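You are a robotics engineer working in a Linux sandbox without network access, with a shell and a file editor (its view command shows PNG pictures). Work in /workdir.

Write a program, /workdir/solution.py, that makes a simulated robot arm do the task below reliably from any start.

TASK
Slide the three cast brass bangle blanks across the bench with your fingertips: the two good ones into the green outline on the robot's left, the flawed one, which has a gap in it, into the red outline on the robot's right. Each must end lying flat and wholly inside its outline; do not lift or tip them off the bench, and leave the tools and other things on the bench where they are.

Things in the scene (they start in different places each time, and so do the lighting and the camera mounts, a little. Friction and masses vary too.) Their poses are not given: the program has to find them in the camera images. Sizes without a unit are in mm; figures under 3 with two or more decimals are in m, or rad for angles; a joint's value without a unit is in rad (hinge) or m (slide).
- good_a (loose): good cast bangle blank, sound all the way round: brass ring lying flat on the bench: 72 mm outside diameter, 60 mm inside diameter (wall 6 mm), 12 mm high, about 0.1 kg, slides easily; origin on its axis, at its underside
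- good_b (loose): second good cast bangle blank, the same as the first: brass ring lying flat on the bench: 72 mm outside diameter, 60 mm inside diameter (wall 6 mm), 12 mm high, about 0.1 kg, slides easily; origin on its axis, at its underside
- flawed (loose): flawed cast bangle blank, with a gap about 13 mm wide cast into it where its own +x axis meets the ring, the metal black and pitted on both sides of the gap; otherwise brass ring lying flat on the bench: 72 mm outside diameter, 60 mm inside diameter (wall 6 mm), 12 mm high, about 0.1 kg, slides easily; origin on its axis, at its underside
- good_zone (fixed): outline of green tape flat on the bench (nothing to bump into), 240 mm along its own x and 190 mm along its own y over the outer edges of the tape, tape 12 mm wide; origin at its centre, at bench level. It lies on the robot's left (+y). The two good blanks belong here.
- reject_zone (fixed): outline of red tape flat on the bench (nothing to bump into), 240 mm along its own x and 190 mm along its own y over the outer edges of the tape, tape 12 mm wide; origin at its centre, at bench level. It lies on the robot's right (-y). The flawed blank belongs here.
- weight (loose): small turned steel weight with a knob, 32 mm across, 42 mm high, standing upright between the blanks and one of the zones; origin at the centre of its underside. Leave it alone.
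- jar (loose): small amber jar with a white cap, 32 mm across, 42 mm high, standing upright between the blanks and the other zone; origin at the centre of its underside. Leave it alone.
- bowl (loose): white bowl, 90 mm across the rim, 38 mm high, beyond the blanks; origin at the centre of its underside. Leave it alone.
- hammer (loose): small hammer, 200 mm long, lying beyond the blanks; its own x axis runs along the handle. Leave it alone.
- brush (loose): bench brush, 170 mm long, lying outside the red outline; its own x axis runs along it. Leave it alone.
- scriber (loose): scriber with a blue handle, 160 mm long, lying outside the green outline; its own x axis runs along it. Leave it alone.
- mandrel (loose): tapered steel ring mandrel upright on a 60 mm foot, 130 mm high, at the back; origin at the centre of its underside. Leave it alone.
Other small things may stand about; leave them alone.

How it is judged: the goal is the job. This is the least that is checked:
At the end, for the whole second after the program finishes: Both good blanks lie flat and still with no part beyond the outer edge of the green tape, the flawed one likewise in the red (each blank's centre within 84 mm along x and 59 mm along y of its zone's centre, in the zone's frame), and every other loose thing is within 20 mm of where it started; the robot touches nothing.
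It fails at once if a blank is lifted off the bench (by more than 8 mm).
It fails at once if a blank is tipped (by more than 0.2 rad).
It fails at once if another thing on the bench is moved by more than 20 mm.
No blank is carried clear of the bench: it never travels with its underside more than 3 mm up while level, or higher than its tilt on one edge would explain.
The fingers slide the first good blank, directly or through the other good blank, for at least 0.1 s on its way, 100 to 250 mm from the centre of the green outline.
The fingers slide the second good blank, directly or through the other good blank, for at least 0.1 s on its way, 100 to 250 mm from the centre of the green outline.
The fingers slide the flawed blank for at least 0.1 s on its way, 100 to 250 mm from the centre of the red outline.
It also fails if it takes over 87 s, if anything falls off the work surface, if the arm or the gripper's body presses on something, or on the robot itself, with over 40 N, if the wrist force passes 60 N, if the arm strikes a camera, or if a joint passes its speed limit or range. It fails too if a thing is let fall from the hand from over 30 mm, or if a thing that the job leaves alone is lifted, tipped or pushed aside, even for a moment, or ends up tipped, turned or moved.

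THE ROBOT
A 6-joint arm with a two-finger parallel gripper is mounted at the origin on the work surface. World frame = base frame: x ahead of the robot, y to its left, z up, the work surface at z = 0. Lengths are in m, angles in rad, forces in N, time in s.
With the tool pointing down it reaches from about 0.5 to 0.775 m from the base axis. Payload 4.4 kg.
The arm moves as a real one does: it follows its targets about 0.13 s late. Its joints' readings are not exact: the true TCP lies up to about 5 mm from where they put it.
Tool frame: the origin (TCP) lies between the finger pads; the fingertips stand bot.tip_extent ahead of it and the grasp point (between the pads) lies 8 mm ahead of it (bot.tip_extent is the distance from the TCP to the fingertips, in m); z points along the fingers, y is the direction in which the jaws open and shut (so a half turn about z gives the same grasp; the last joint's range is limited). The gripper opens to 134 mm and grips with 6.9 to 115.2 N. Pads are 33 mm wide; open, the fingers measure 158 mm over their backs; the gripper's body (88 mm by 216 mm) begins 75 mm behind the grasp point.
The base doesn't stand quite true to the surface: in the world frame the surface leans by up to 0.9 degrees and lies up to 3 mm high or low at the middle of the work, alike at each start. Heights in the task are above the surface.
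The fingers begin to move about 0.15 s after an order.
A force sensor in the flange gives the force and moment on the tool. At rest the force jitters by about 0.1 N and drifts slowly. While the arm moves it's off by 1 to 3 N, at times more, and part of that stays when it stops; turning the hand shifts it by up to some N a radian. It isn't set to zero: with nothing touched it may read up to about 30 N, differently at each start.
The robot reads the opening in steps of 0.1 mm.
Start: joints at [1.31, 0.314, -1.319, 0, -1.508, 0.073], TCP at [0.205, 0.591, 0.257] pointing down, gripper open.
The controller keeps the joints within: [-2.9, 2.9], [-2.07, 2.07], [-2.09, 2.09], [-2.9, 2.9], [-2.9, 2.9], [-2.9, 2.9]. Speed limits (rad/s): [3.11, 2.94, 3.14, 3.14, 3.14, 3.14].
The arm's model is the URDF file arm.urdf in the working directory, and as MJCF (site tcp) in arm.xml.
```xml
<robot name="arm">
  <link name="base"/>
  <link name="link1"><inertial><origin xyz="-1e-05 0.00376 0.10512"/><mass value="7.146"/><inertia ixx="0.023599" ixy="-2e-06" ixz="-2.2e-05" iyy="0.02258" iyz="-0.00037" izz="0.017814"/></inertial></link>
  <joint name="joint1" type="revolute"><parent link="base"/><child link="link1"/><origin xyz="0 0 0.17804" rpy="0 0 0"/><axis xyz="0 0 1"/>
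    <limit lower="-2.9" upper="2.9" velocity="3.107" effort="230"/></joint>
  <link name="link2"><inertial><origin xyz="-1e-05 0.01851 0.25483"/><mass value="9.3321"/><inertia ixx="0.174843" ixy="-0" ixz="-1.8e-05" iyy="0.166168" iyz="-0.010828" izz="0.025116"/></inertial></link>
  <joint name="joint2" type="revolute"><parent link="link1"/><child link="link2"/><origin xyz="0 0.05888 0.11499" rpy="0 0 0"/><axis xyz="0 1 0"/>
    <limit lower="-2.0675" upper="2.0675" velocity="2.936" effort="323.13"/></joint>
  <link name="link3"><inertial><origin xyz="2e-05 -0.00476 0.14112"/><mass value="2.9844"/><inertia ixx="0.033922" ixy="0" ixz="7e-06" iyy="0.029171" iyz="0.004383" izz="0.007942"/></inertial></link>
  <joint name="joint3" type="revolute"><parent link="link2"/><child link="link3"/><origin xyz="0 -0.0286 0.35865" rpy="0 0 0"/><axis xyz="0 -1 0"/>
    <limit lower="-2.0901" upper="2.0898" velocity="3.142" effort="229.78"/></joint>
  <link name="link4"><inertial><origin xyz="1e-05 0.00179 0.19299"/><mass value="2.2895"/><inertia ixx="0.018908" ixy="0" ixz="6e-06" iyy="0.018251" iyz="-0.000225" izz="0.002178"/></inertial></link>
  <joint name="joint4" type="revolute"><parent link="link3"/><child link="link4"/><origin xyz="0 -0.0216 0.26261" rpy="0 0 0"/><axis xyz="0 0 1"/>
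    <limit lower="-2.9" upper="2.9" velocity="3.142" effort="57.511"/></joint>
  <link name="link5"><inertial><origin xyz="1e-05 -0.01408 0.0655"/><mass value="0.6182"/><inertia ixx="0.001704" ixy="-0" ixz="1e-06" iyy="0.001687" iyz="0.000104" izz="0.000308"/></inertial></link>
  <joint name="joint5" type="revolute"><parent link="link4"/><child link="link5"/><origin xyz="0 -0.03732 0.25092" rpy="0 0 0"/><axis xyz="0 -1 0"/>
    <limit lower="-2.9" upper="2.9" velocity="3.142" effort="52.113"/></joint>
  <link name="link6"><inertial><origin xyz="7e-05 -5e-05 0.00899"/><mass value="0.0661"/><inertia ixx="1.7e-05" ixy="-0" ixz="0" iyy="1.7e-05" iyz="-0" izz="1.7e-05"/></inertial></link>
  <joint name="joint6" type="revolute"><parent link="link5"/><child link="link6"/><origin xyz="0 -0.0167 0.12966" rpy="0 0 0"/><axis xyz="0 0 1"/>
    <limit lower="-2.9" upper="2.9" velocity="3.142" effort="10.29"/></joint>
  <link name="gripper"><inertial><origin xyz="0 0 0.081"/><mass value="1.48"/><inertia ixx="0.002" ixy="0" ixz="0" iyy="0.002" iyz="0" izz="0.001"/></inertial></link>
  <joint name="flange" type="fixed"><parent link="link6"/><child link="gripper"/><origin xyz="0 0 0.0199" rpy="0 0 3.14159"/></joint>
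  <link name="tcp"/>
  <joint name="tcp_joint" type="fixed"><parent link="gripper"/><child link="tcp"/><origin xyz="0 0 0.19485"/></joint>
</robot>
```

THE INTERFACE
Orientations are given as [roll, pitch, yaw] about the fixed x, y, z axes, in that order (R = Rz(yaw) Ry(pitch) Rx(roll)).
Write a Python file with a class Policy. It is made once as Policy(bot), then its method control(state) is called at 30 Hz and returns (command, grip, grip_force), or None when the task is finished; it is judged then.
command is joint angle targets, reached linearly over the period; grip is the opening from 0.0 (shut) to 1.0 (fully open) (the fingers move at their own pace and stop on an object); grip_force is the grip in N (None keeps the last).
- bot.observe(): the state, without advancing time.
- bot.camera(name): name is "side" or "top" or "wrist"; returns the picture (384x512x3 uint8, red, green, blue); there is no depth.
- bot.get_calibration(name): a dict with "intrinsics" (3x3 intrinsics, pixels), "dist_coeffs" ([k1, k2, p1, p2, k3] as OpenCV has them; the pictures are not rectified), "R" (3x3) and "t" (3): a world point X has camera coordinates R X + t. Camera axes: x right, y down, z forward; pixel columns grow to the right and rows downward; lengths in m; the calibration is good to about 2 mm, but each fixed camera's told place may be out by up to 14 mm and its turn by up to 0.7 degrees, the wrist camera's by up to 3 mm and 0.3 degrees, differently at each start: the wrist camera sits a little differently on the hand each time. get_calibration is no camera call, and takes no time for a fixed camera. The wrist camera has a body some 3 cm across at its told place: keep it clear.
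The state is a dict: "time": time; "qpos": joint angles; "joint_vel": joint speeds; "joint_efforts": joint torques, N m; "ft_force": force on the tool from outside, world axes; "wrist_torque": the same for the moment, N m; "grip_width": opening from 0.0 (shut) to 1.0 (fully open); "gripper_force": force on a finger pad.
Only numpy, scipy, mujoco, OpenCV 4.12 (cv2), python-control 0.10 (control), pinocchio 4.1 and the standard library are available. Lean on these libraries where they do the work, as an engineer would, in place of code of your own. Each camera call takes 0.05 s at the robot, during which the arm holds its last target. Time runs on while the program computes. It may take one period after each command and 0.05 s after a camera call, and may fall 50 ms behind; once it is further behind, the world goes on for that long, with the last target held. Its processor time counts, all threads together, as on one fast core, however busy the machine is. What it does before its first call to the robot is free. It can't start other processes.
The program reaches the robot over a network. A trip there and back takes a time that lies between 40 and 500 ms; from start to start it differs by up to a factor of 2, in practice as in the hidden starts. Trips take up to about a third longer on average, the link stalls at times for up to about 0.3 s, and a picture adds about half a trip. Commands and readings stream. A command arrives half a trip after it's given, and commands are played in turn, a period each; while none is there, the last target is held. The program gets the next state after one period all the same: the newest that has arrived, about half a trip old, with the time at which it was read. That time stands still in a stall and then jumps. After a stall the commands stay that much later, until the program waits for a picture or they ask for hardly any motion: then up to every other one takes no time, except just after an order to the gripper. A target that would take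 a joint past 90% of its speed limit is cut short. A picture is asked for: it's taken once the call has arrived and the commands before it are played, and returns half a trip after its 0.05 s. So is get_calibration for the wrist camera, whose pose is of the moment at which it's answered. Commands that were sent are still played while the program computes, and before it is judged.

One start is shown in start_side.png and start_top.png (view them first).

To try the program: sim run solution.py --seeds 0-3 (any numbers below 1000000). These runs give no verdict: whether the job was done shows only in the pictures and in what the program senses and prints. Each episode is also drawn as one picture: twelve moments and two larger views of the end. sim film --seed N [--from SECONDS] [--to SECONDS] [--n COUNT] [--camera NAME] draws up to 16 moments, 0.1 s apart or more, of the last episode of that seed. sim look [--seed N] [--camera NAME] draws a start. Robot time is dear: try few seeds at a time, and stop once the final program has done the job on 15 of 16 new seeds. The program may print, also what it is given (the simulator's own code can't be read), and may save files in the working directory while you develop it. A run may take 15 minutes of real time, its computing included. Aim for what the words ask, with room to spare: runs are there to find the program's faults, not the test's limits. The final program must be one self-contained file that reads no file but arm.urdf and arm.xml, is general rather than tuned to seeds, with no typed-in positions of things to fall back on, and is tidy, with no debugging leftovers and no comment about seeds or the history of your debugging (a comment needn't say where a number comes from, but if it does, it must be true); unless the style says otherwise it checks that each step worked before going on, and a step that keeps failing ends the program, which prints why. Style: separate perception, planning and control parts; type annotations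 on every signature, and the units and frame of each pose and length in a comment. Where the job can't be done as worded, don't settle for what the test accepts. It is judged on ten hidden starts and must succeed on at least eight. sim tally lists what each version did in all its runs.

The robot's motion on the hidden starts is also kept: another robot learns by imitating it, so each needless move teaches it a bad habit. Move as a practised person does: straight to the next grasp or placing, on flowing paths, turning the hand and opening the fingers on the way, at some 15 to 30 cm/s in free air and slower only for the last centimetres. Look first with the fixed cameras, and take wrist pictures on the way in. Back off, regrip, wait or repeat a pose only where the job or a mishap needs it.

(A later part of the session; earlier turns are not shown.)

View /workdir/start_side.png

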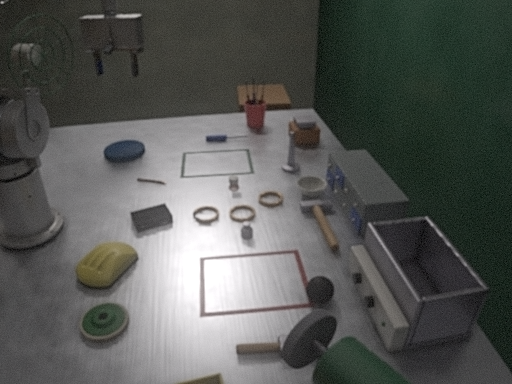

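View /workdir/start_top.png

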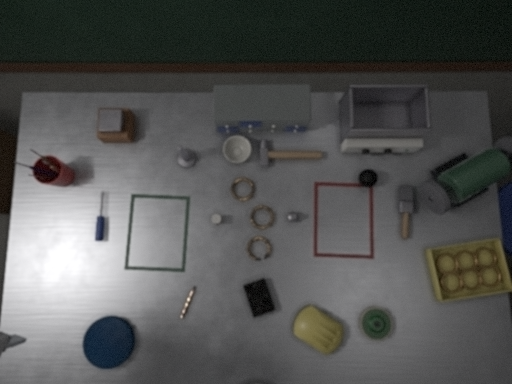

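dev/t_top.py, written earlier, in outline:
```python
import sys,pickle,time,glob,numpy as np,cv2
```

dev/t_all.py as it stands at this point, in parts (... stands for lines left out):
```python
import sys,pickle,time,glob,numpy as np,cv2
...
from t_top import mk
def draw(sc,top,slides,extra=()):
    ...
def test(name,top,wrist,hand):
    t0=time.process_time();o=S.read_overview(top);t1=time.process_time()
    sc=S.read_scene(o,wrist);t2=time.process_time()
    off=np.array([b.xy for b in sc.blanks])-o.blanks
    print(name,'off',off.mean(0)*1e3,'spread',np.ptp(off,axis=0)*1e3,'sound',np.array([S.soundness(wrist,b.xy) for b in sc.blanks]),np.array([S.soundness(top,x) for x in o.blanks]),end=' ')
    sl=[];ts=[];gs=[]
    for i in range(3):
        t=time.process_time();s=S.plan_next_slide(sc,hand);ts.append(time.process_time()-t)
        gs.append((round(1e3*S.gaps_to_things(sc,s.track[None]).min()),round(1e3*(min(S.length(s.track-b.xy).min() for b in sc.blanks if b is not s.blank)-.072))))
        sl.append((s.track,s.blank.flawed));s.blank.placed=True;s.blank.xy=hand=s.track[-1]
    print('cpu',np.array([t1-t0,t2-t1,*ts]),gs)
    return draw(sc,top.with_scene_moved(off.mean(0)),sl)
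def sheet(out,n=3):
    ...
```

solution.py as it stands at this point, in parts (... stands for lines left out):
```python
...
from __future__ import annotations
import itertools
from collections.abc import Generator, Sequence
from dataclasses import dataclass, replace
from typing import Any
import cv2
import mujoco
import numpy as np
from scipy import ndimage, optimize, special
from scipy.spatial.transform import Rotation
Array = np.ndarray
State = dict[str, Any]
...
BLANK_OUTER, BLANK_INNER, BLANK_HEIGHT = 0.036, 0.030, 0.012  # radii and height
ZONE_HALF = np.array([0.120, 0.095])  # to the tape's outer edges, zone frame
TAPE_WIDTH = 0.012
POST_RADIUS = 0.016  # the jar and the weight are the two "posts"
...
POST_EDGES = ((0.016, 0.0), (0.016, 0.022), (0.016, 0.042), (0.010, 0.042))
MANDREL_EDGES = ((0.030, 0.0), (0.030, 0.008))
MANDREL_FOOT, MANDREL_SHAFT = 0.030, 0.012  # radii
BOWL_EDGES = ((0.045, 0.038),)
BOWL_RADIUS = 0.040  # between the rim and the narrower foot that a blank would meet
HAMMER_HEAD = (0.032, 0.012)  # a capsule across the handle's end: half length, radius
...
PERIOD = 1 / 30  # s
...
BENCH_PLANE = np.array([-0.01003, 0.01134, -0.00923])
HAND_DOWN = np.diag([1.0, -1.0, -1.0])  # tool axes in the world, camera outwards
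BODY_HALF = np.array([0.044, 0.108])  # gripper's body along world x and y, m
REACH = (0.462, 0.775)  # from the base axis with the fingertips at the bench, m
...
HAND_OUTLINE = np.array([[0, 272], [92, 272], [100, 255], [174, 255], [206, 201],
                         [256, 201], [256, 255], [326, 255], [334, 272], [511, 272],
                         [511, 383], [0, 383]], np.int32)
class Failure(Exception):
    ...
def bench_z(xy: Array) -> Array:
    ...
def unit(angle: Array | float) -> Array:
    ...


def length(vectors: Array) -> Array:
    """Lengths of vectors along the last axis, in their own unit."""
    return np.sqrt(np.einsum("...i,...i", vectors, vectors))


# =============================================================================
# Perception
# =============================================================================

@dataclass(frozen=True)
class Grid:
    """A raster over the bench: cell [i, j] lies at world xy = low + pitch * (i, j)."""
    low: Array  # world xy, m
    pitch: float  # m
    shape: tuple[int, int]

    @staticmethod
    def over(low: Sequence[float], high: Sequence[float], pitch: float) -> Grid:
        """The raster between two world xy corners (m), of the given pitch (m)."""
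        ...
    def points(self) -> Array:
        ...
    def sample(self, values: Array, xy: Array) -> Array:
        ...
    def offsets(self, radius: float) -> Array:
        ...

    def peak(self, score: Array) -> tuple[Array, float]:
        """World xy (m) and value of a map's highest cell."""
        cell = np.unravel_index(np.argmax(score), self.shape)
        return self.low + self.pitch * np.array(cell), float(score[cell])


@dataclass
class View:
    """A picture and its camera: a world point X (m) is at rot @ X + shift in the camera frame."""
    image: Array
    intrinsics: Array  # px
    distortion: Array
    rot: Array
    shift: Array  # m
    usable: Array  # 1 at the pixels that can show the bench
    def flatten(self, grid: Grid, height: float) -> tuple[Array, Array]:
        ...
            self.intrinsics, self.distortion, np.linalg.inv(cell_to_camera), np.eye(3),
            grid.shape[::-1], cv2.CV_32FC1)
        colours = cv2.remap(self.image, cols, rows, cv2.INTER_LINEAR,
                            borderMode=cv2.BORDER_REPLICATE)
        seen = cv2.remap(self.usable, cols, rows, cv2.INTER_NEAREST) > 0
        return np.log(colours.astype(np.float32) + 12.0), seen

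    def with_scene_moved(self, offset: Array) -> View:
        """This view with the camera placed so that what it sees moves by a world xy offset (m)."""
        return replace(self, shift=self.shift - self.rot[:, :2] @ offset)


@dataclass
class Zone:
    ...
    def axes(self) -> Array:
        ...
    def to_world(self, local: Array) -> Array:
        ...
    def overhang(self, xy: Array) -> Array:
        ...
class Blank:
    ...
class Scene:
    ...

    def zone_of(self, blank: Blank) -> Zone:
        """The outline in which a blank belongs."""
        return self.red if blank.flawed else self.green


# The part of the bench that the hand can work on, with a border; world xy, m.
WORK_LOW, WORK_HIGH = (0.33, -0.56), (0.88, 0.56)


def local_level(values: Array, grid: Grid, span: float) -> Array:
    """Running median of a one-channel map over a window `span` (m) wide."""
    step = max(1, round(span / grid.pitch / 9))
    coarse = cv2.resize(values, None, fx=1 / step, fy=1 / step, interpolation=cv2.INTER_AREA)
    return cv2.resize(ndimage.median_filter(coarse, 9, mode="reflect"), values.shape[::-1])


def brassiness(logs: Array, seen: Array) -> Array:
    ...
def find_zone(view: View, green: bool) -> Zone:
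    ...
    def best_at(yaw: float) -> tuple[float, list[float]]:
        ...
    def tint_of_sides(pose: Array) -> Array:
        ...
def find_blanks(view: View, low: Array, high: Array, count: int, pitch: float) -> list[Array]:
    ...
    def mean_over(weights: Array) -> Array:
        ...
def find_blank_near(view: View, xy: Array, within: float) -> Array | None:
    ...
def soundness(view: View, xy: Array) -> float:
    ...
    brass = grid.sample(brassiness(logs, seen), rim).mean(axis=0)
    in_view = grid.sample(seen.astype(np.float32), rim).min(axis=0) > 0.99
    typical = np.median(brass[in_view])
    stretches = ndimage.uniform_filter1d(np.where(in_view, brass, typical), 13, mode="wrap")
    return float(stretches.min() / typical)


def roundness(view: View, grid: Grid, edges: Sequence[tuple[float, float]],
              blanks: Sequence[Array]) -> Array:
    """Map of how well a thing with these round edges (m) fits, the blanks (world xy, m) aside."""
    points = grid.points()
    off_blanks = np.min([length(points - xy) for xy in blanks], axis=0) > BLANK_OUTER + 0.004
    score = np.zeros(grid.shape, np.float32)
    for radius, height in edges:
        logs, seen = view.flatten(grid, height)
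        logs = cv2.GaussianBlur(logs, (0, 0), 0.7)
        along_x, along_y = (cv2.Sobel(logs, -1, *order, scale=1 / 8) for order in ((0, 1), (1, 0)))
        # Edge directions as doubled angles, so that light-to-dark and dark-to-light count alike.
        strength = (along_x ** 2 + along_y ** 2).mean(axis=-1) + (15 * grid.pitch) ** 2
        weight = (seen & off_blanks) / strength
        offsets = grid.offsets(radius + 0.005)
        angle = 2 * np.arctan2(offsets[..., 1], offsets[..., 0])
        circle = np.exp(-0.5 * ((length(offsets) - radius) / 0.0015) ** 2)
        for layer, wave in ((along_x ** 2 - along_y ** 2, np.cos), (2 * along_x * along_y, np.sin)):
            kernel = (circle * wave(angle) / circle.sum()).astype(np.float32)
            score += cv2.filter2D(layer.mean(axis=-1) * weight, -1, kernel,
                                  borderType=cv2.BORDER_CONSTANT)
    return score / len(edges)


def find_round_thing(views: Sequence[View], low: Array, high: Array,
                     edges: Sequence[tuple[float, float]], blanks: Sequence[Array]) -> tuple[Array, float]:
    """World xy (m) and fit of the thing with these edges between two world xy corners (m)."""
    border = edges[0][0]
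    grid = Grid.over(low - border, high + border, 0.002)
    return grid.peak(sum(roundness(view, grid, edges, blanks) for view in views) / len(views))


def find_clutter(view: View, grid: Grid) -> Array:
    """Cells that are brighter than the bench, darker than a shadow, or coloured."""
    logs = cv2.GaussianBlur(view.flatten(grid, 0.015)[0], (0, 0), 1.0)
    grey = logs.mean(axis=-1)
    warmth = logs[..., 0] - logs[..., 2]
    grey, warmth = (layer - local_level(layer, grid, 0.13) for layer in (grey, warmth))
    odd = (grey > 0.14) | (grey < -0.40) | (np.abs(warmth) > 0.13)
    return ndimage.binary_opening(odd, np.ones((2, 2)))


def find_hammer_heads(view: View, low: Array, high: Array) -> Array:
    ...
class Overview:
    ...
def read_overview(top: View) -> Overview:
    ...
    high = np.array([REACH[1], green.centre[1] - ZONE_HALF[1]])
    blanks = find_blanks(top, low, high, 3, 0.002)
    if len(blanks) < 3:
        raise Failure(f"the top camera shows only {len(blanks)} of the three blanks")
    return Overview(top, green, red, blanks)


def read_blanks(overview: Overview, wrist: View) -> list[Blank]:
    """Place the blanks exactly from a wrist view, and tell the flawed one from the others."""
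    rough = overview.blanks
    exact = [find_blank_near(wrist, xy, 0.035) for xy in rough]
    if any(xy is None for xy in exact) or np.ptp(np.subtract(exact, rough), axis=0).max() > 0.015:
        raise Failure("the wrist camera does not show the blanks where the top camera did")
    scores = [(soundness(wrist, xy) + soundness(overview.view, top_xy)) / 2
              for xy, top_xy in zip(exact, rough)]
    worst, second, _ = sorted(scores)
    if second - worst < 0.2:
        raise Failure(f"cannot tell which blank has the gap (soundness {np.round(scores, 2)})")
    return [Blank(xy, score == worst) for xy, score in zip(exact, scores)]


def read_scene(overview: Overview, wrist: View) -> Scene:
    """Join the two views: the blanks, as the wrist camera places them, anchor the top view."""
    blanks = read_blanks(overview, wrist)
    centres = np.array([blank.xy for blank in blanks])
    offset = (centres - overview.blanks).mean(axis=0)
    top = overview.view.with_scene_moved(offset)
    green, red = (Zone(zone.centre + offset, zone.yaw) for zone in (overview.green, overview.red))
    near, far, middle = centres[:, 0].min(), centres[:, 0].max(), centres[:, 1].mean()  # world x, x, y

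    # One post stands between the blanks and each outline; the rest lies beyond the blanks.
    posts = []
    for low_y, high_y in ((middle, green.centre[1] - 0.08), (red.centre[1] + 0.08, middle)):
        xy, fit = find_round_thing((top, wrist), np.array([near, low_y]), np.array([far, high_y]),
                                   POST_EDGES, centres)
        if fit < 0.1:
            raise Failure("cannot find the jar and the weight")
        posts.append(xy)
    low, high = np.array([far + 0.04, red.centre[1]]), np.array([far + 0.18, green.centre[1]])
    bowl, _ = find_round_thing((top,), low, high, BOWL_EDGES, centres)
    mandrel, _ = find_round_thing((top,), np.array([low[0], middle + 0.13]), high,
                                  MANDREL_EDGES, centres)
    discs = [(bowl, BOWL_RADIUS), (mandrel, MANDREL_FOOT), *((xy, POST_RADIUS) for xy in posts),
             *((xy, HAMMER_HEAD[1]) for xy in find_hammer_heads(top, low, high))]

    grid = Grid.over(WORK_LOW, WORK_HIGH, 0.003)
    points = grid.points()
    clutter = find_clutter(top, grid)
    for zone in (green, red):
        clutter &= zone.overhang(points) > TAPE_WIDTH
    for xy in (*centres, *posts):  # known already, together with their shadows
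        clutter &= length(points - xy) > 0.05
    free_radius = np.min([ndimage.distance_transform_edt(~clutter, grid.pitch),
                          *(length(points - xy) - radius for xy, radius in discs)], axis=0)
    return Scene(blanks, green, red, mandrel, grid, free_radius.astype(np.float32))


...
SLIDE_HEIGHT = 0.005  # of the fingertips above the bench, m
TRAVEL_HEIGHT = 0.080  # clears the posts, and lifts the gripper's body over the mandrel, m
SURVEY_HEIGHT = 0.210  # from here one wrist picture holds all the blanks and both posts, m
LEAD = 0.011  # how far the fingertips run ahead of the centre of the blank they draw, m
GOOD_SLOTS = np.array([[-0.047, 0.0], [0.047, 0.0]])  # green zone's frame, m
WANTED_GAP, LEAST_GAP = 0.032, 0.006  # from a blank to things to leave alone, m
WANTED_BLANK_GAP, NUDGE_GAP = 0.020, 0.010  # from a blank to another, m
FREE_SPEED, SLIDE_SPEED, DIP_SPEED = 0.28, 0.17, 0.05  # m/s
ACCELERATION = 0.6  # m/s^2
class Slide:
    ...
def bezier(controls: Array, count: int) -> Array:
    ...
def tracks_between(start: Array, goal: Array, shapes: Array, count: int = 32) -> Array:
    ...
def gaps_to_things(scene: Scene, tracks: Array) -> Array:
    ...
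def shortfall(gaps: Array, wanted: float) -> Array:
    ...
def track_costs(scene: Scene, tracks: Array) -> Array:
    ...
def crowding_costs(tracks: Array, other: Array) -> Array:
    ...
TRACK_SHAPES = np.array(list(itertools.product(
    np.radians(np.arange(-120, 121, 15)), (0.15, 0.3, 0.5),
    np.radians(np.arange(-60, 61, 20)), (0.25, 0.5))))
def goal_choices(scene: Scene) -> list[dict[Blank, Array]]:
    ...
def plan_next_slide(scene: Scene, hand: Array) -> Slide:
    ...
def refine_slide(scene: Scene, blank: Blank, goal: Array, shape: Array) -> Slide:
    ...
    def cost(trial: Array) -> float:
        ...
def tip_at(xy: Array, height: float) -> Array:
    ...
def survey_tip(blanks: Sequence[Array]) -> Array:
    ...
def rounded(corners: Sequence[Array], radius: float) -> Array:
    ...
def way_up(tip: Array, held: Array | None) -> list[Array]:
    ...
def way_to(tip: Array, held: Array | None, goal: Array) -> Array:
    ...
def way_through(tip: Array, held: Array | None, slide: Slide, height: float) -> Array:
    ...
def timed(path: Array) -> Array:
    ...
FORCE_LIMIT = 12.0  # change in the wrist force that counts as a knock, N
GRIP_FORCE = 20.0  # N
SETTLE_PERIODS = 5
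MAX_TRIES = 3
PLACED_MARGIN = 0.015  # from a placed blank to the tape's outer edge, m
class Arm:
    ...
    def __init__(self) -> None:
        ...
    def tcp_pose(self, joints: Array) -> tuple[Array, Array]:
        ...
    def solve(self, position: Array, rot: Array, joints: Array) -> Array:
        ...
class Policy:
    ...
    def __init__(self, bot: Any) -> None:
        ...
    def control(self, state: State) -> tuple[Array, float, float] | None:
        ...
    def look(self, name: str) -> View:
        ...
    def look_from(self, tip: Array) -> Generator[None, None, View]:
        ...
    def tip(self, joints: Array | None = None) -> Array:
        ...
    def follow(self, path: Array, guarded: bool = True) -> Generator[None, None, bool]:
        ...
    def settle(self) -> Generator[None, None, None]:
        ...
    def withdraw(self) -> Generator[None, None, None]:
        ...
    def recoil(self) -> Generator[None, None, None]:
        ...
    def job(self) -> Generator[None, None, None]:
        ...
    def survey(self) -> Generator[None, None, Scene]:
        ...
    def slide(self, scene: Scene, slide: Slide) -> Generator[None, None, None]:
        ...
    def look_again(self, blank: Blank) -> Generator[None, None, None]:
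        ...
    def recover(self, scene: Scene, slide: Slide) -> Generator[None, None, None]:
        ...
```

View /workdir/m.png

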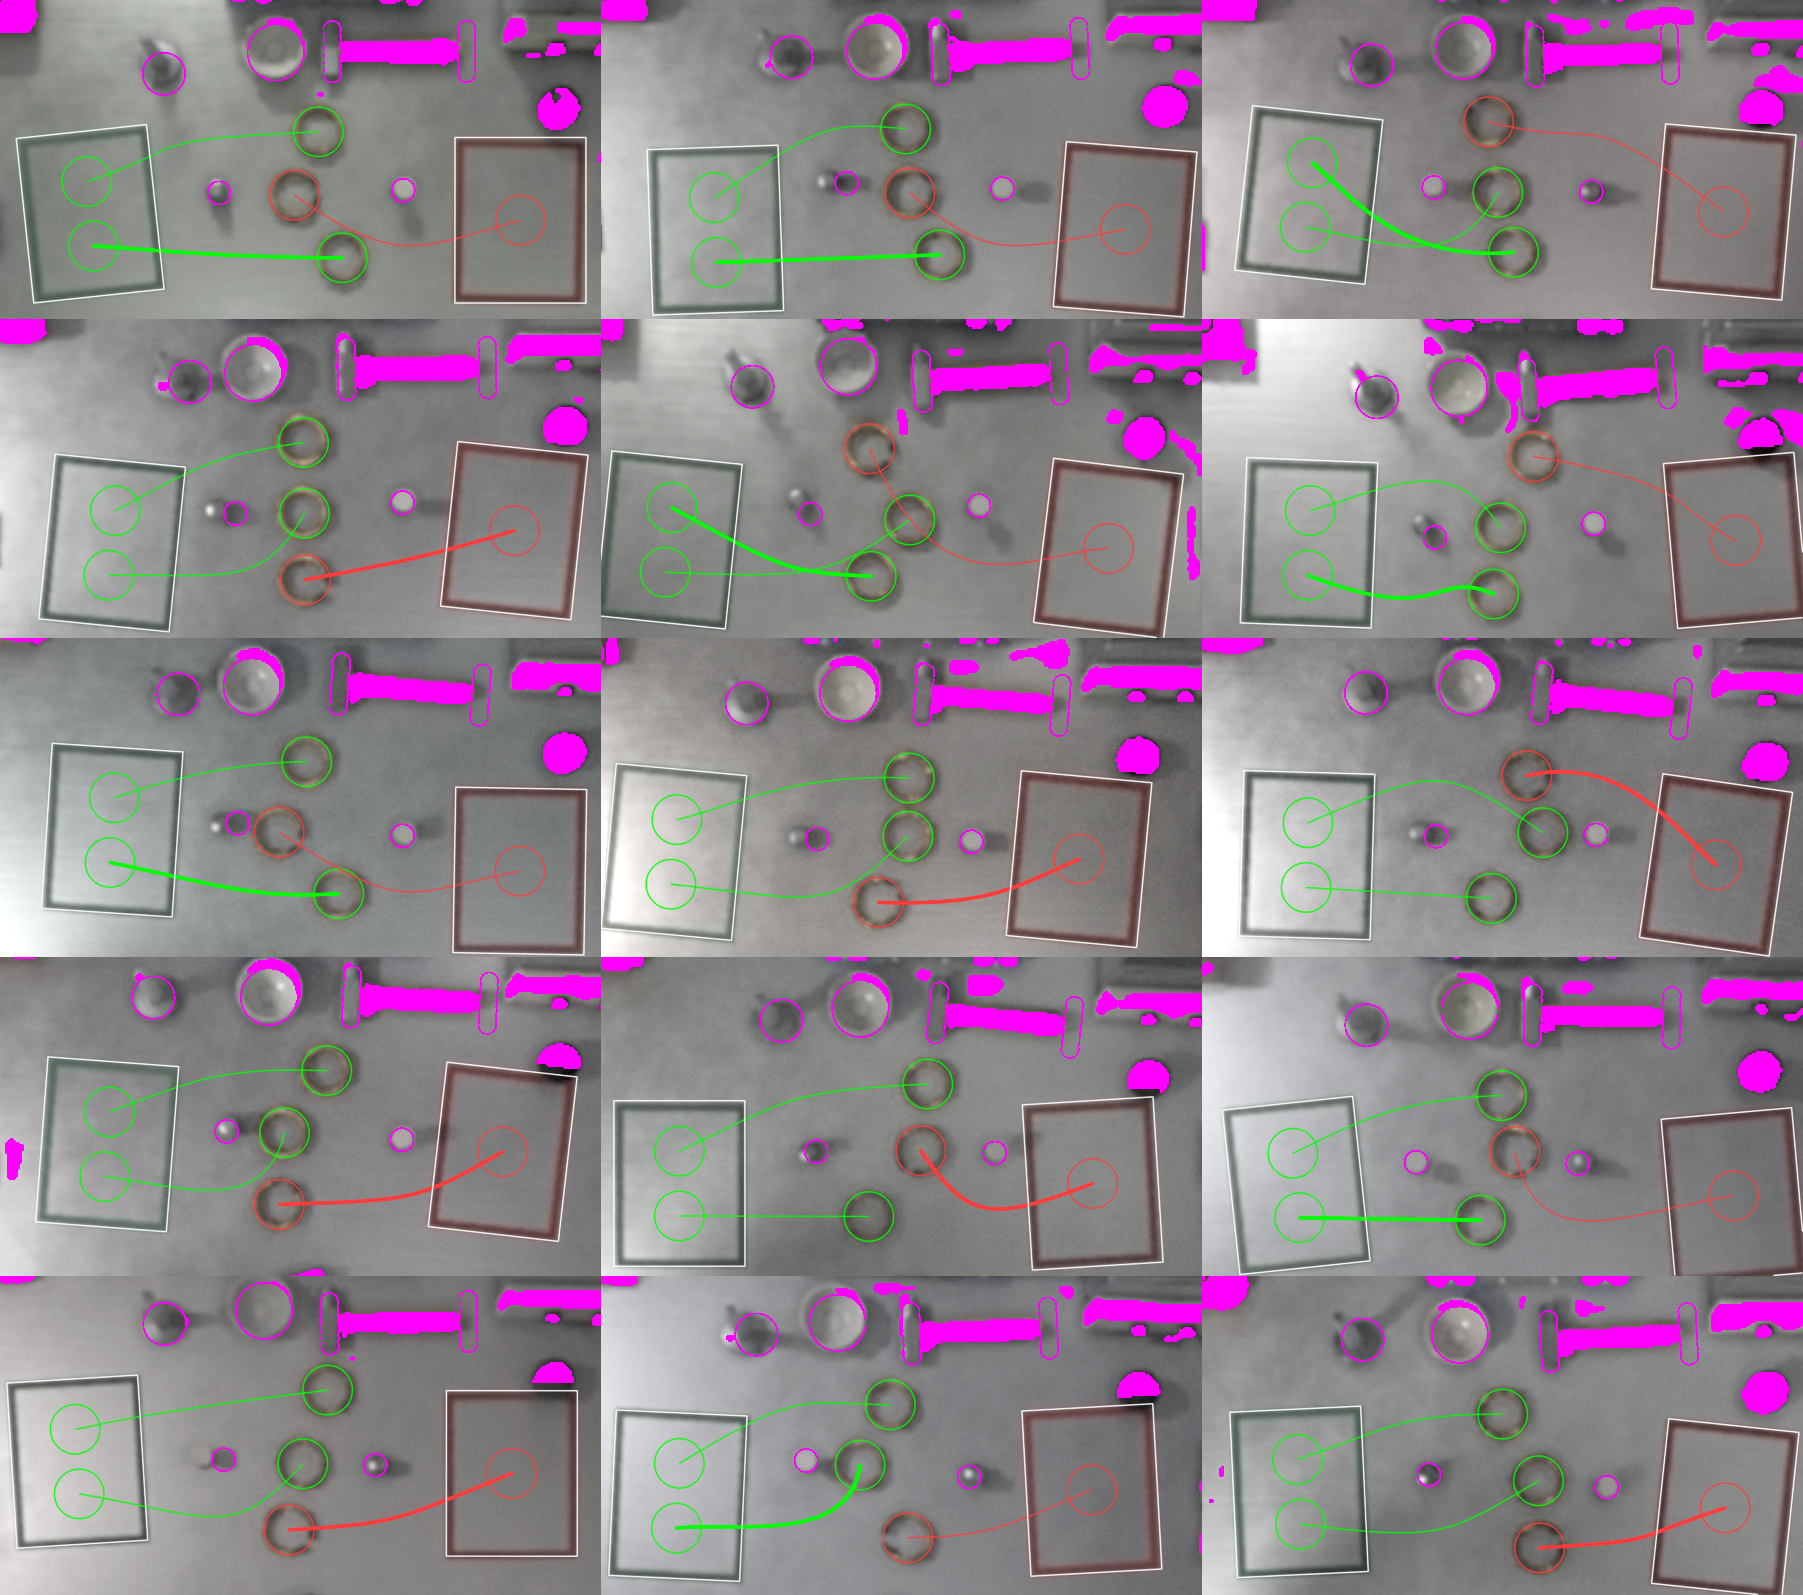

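```bash
cd /workdir; cat > dev/t_post.py <<'E'
import sys,pickle,time,glob,numpy as np,cv2
sys.path.insert(0,'.');sys.path.insert(0,'dev');import solution as S
from t_top import mk
rows=[]
for k,c in ((0,(.585,.138)),(1,(.6,.145)),(2,(.6,-.12)),(3,(.585,.15))):
    P=pickle.load(open(f'data/p1_{k}.pkl','rb'))['pics']
    c=np.array(c);g=S.Grid.over(c-.05,c+.05,.0004);r=[]
    for i,h in ((4,0),(4,.022),(4,.042),(9 if k==0 else 7,0),(9 if k==0 else 7,.022),(9 if k==0 else 7,.042)):
        v=mk(P[i]['im'],P[i]['cal'],True);im=np.clip((np.exp(v.flatten(g,h)[0])-12)*1.4,0,255).astype(np.uint8)[::-1,::-1,::-1][:250,:250].copy()
        for a in range(0,250,25): im[a,::4]=(0,255,0);im[::4,a]=(0,255,0)
        r.append(im)
    g=S.Grid.over(c-.05,c+.05,.002);sc=S.roundness(mk(P[4]['im'],P[4]['cal'],True),g,S.POST_EDGES,[np.zeros(2)]);print(g.peak(sc))
    r.append(cv2.resize(cv2.cvtColor(np.clip(sc*600,0,255).astype(np.uint8)[::-1,::-1],8),(250,250)))
    rows.append(np.hstack(r))
cv2.imwrite('m.png',np.vstack(rows))
E
python dev/t_post.py
```

View /workdir/m.png

```text
(array([0.581, 0.134]), 0.38715416193008423)
(array([0.598, 0.119]), 0.3861471116542816)
(array([ 0.586, -0.114]), 0.3011628985404968)
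(array([0.585, 0.132]), 0.3231602907180786)
```

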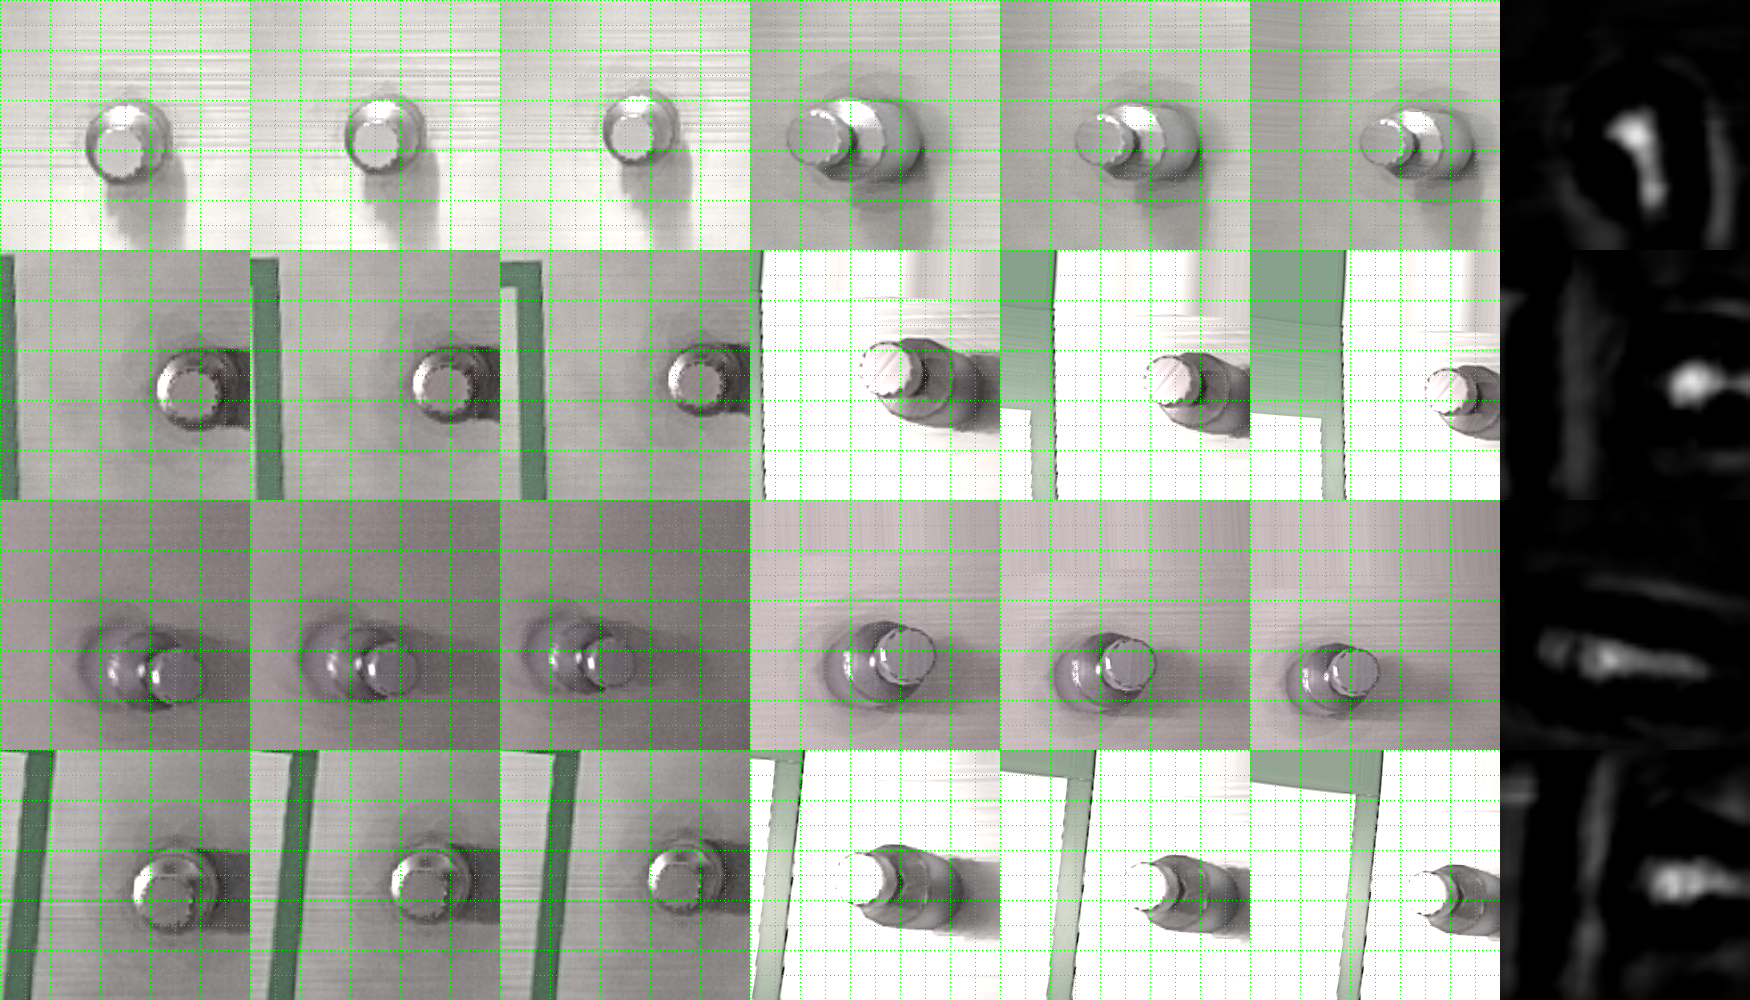

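```bash
cd /workdir; python - <<'E'
s=open('solution.py').read()
def rep(a,b):
    global s
    assert s.count(a)==1,a
    s=s.replace(a,b)
def cut(a,b,new):
    global s
    i=s.index(a);j=s.index(b);s=s[:i]+new+s[j:]
cut("def roundness(","def find_clutter(",'''def roundness(view: View, grid: Grid, radius: float, height: float, ignored: Array) -> Array:
    """Map of how well a level circle of this radius and height (m) fits the picture's edges.

    A circle must show edges in every direction, which shadows and the bench's grain do not.
    """
    logs, seen = view.flatten(grid, height)
    logs = cv2.GaussianBlur(logs, (0, 0), 0.6)
    along_x, along_y = (cv2.Sobel(logs, -1, *order, scale=1 / 8) for order in ((0, 1), (1, 0)))
    mean = np.full((1, 3), 1 / 3, np.float32)
    xx, xy, yy = (cv2.transform(product, mean)
                  for product in (along_x ** 2, along_x * along_y, along_y ** 2))
    weight = (seen & ~ignored) / (xx + yy + EDGE_CONTRAST ** 2)
    size = grid.shape[::-1]
    sectors = np.full((4, *grid.shape), 0.02, np.float32)
    for index, (c, s) in enumerate(unit(np.arange(16) * np.pi / 16).tolist()):
        facing = np.maximum(weight * ((c * c - s * s) * (xx - yy) + 4 * c * s * xy), 0.0)
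        for cells in (radius / grid.pitch, -radius / grid.pitch):
            shift = np.array([[1.0, 0.0, cells * s], [0.0, 1.0, cells * c]])
            sectors[index // 4] += cv2.warpAffine(facing, shift, size) / 8
    return np.sqrt(np.sqrt(sectors.prod(axis=0)))


def find_round_thing(view: View, low: Array, high: Array, edges: Sequence[tuple[float, float]],
                     blanks: Sequence[Array], pitch: float) -> tuple[Array, float]:
    """World xy (m) and fit of the thing with these round edges (m) between two world xy corners (m).

    The edges of the blanks (world xy, m) are left out of the search.
    """
    border = max(radius for radius, _ in edges)
    grid = Grid.over(low - border, high + border, pitch)
    points = grid.points()
    ignored = np.min([length(points - xy) for xy in blanks], axis=0) < BLANK_OUTER + 0.004
    return grid.peak(sum(roundness(view, grid, *edge, ignored) for edge in edges) / len(edges))


''')
rep("def local_level(","EDGE_CONTRAST = 0.03  # step in log colour per cell at which an edge counts half\n\n\ndef local_level(")
rep("(0.88, 0.56)\n\n\n","(0.88, 0.56)\n")
rep('''    odd = (grey > 0.14) | (grey < -0.40) | (np.abs(warmth) > 0.13)
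    return ndimage.binary_opening(odd, np.ones((2, 2)))''','''    odd = (grey > 0.25) | (grey < -0.40) | (np.abs(warmth) > 0.13)
    return ndimage.binary_opening(odd, np.ones((3, 3)))''')
rep("brighter than the bench,","much brighter than the bench,")
cut("@dataclass\nclass Overview:","def read_blanks(",'''@dataclass
class Overview:
    """What the top camera shows, in the world frame to within that camera's mounting error."""
    green: Zone
    red: Zone
    blanks: Array  # world xy, m
    soundness: list[float]  # of each blank
    discs: list[tuple[Array, float]]  # cover the things beyond the blanks: world xy and radius, m
    mandrel: Array  # world xy, m
    grid: Grid
    clutter: Array  # on the grid: whatever else stands about


def read_overview(top: View) -> Overview:
    """Find the outlines, the three blanks within reach between them, and what lies around."""
    green, red = find_zone(top, True), find_zone(top, False)
    blanks = np.array(find_blanks(top, np.array([REACH[0] - 0.04, red.centre[1] + ZONE_HALF[1]]),
                                  np.array([REACH[1], green.centre[1] - ZONE_HALF[1]]), 3, 0.002))
    if len(blanks) < 3:
        raise Failure(f"the top camera shows only {len(blanks)} of the three blanks")

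    far = blanks[:, 0].max()  # world x, m
    low, high = np.array([far + 0.04, red.centre[1]]), np.array([far + 0.18, green.centre[1]])
    bowl, _ = find_round_thing(top, low, high, BOWL_EDGES, blanks, 0.003)
    beside_bowl = np.array([low[0], bowl[1] + BOWL_RADIUS + MANDREL_FOOT])
    mandrel, _ = find_round_thing(top, np.minimum(beside_bowl, high), high, MANDREL_EDGES, blanks, 0.003)
    discs = [(bowl, BOWL_RADIUS), (mandrel, MANDREL_FOOT),
             *((xy, HAMMER_HEAD[1]) for xy in find_hammer_heads(top, low, high))]

    grid = Grid.over(WORK_LOW, WORK_HIGH, 0.003)
    clutter = find_clutter(top, grid)
    for zone in (green, red):
        clutter &= zone.overhang(grid.points()) > TAPE_WIDTH
    return Overview(green, red, blanks, [soundness(top, xy) for xy in blanks], discs, mandrel, grid, clutter)


''')
rep('''(soundness(wrist, xy) + soundness(overview.view, top_xy)) / 2
              for xy, top_xy in zip(exact, rough)]''','''(soundness(wrist, xy) + from_top) / 2 for xy, from_top in zip(exact, overview.soundness)]''')
cut("def read_scene(","# =============================================================================\n# Planning",'''def find_post(wrist: View, blanks: Array, zone: Zone) -> Array:
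    """World xy (m) of the jar or weight that stands between the blanks (world xy, m) and a zone."""
    middle = blanks[:, 1].mean()  # world y, m
    tape = zone.centre[1] - np.sign(zone.centre[1] - middle) * ZONE_HALF[1]  # world y, m
    low = np.array([blanks[:, 0].min(), min(middle, tape)])
    high = np.array([blanks[:, 0].max(), max(middle, tape)])
    xy, fit = find_round_thing(wrist, low, high, POST_EDGES, blanks, 0.0015)
    if fit < 0.1:
        raise Failure("cannot find the jar and the weight")
    return xy


def read_scene(overview: Overview, wrist: View) -> Scene:
    """Join the two views: the blanks, as the wrist camera places them, anchor the top view."""
    blanks = read_blanks(overview, wrist)
    centres = np.array([blank.xy for blank in blanks])
    offset = (centres - overview.blanks).mean(axis=0)  # world xy, m
    green, red = (Zone(zone.centre + offset, zone.yaw) for zone in (overview.green, overview.red))
    posts = [find_post(wrist, centres, zone) for zone in (green, red)]

    grid = replace(overview.grid, low=overview.grid.low + offset)
    points = grid.points()
    clutter = overview.clutter.copy()
    for xy in (*centres, *posts):  # known already, together with their shadows
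        clutter &= length(points - xy) > 0.05
    free_radius = grid.pitch * cv2.distanceTransform(np.uint8(~clutter), cv2.DIST_L2, cv2.DIST_MASK_PRECISE)
    discs = [(xy + offset, radius) for xy, radius in overview.discs] + [(xy, POST_RADIUS) for xy in posts]
    for xy, radius in discs:
        free_radius = np.minimum(free_radius, length(points - xy) - radius)
    return Scene(blanks, green, red, overview.mandrel + offset, grid, free_radius.astype(np.float32))


''')
cut("\n    def with_scene_moved","\n\n@dataclass\nclass Zone","")
open('solution.py','w').write(s)
E
sed -i 's/top.with_scene_moved(off.mean(0))/S.replace(top,shift=top.shift-top.rot[:,:2]@off.mean(0))/' dev/t_all.py
cat > dev/t_post.py <<'E'
import sys,pickle,time,glob,numpy as np,cv2
sys.path.insert(0,'.');sys.path.insert(0,'dev');import solution as S
from t_top import mk
rows=[]
for k in range(4):
    P=pickle.load(open(f'data/p1_{k}.pkl','rb'))['pics']
    o=S.read_overview(mk(P[0]['im'],P[0]['cal']));v=mk(P[4]['im'],P[4]['cal'],True)
    c=np.array([b.xy for b in S.read_blanks(o,v)])
    g=S.Grid.over((.47,-.21),(.71,.23),.0015);ign=np.min([S.length(g.points()-xy) for xy in c],axis=0)<.04
    r=[np.clip((np.exp(v.flatten(g,.022)[0])-12)*1.2,0,255).astype(np.uint8)[::-1,::-1,::-1]]
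    ms=[S.roundness(v,g,*e,ign) for e in S.POST_EDGES];ms.append(sum(ms)/4)
    r+=[cv2.cvtColor(np.clip(m*500,0,255).astype(np.uint8)[::-1,::-1],8) for m in ms]
    print([S.find_post(v,c,z).round(4) for z in (o.green,o.red)],[S.find_post(mk(P[9 if k==0 else 7]['im'],P[9 if k==0 else 7]['cal'],True),c,z).round(4) for z in (o.green,o.red)],ms[-1].max())
    rows.append(np.hstack(r))
cv2.imwrite('m2.png',np.vstack(rows))
E
python dev/t_post.py;python dev/t_all.py
```

View /workdir/m2.png

View /workdir/m.png

```text
[array([0.582, 0.134]), array([ 0.583, -0.137])] [array([0.577, 0.129]), array([ 0.582, -0.126])] 0.50578445
[array([0.598, 0.117]), array([ 0.586, -0.134])] [array([0.592, 0.105]), array([ 0.586, -0.131])] 0.5241108
[array([0.585, 0.112]), array([ 0.587, -0.115])] [array([0.584, 0.108]), array([ 0.582, -0.114])] 0.49810487
[array([0.58, 0.13]), array([ 0.594, -0.136])] [array([0.577, 0.116]), array([ 0.594, -0.131])] 0.48490757
0 off [  8.47 -20.7 ] spread [0.7 1.4] sound [0.93 0.87 0.21] [ 0.68  0.8  -0.29] cpu [0.33 0.32 0.19 0.08 0.07] [(37, 18), (28, 26), (29, 22)]
1 off [-2.97  6.13] spread [2.1 2.1] sound [0.91 0.9  0.19] [ 0.53  0.86 -0.21] cpu [0.28 0.3  0.22 0.09 0.07] [(59, 19), (28, 21), (28, 212)]
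2 off [ 8.   -5.07] spread [1.4 4.2] sound [0.93 0.93 0.19] [ 0.76  0.55 -0.32] cpu [0.31 0.35 0.22 0.12 0.08] [(27, 25), (33, 16), (28, 22)]
3 off [-15.8  -6.7] spread [2.8 1.4] sound [0.9  0.93 0.27] [ 0.77  0.84 -0.26] cpu [0.29 0.27 0.19 0.13 0.08] [(30, 23), (29, 30), (28, 21)]
12 off [-0.4 -0.4] spread [1.4 2.1] sound [ 0.84  0.41 -0.35] [ 0.87  0.51 -0.36] cpu [0.31 0.29 0.22 0.11 0.07] [(29, 27), (27, 23), (28, 22)]
16 off [ 0.07 -0.4 ] spread [2.1 0. ] sound [ 0.77  0.79 -0.25] [ 0.85  0.7  -0.22] cpu [0.31 0.32 0.21 0.08 0.08] [(26, 21), (28, 22), (17, 261)]
17 off [0.53 0.07] spread [0.7 0.7] sound [ 0.65  0.74 -0.47] [ 0.67  0.7  -0.49] cpu [0.31 0.33 0.22 0.09 0.07] [(29, 17), (28, 16), (28, 172)]
21 off [-0.17 -0.17] spread [1.4 2.1] sound [ 0.64  0.57 -0.08] [ 0.63  0.49 -0.08] cpu [0.34 0.42 0.24 0.12 0.07] [(29, 24), (29, 13), (27, 22)]
24 off [0.07 0.3 ] spread [0.7 1.4] sound [ 0.66  0.5  -0.37] [ 0.64  0.45 -0.36] cpu [0.33 0.34 0.22 0.13 0.08] [(28, 14), (26, 49), (35, 22)]
27 off [0.3 0.3] spread [2.1 1.4] sound [ 0.69  0.66 -0.08] [ 0.78  0.62 -0.12] cpu [0.38 0.29 0.2  0.12 0.08] [(29, 32), (28, 19), (28, 22)]
34 off [-0.63  0.07] spread [0.7 0.7] sound [ 0.58  0.67 -0.25] [ 0.54  0.64 -0.25] cpu [0.3  0.31 0.25 0.15 0.07] [(28, 25), (24, 113), (40, 22)]
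35 off [-0.4   0.07] spread [1.4 0.7] sound [ 0.53  0.62 -0.47] [ 0.51  0.64 -0.5 ] cpu [0.29 0.28 0.24 0.1  0.09] [(31, 39), (29, 12), (28, 250)]
41 off [-0.17 -0.4 ] spread [0.7 0. ] sound [ 0.68 -0.19  0.49] [ 0.66 -0.19  0.47] cpu [0.35 0.33 0.21 0.13 0.09] [(29, 24), (16, 29), (28, 22)]
36 off [-0.4  -0.17] spread [1.4 2.1] sound [ 0.78  0.58 -0.33] [ 0.76  0.57 -0.34] cpu [0.31 0.31 0.23 0.1  0.09] [(26, 26), (29, 122), (28, 22)]
37 off [0.07 0.53] spread [1.4 0.7] sound [ 0.65  0.52 -0.19] [ 0.6   0.51 -0.17] cpu [0.33 0.31 0.22 0.11 0.07] [(28, 25), (28, 38), (29, 22)]
```

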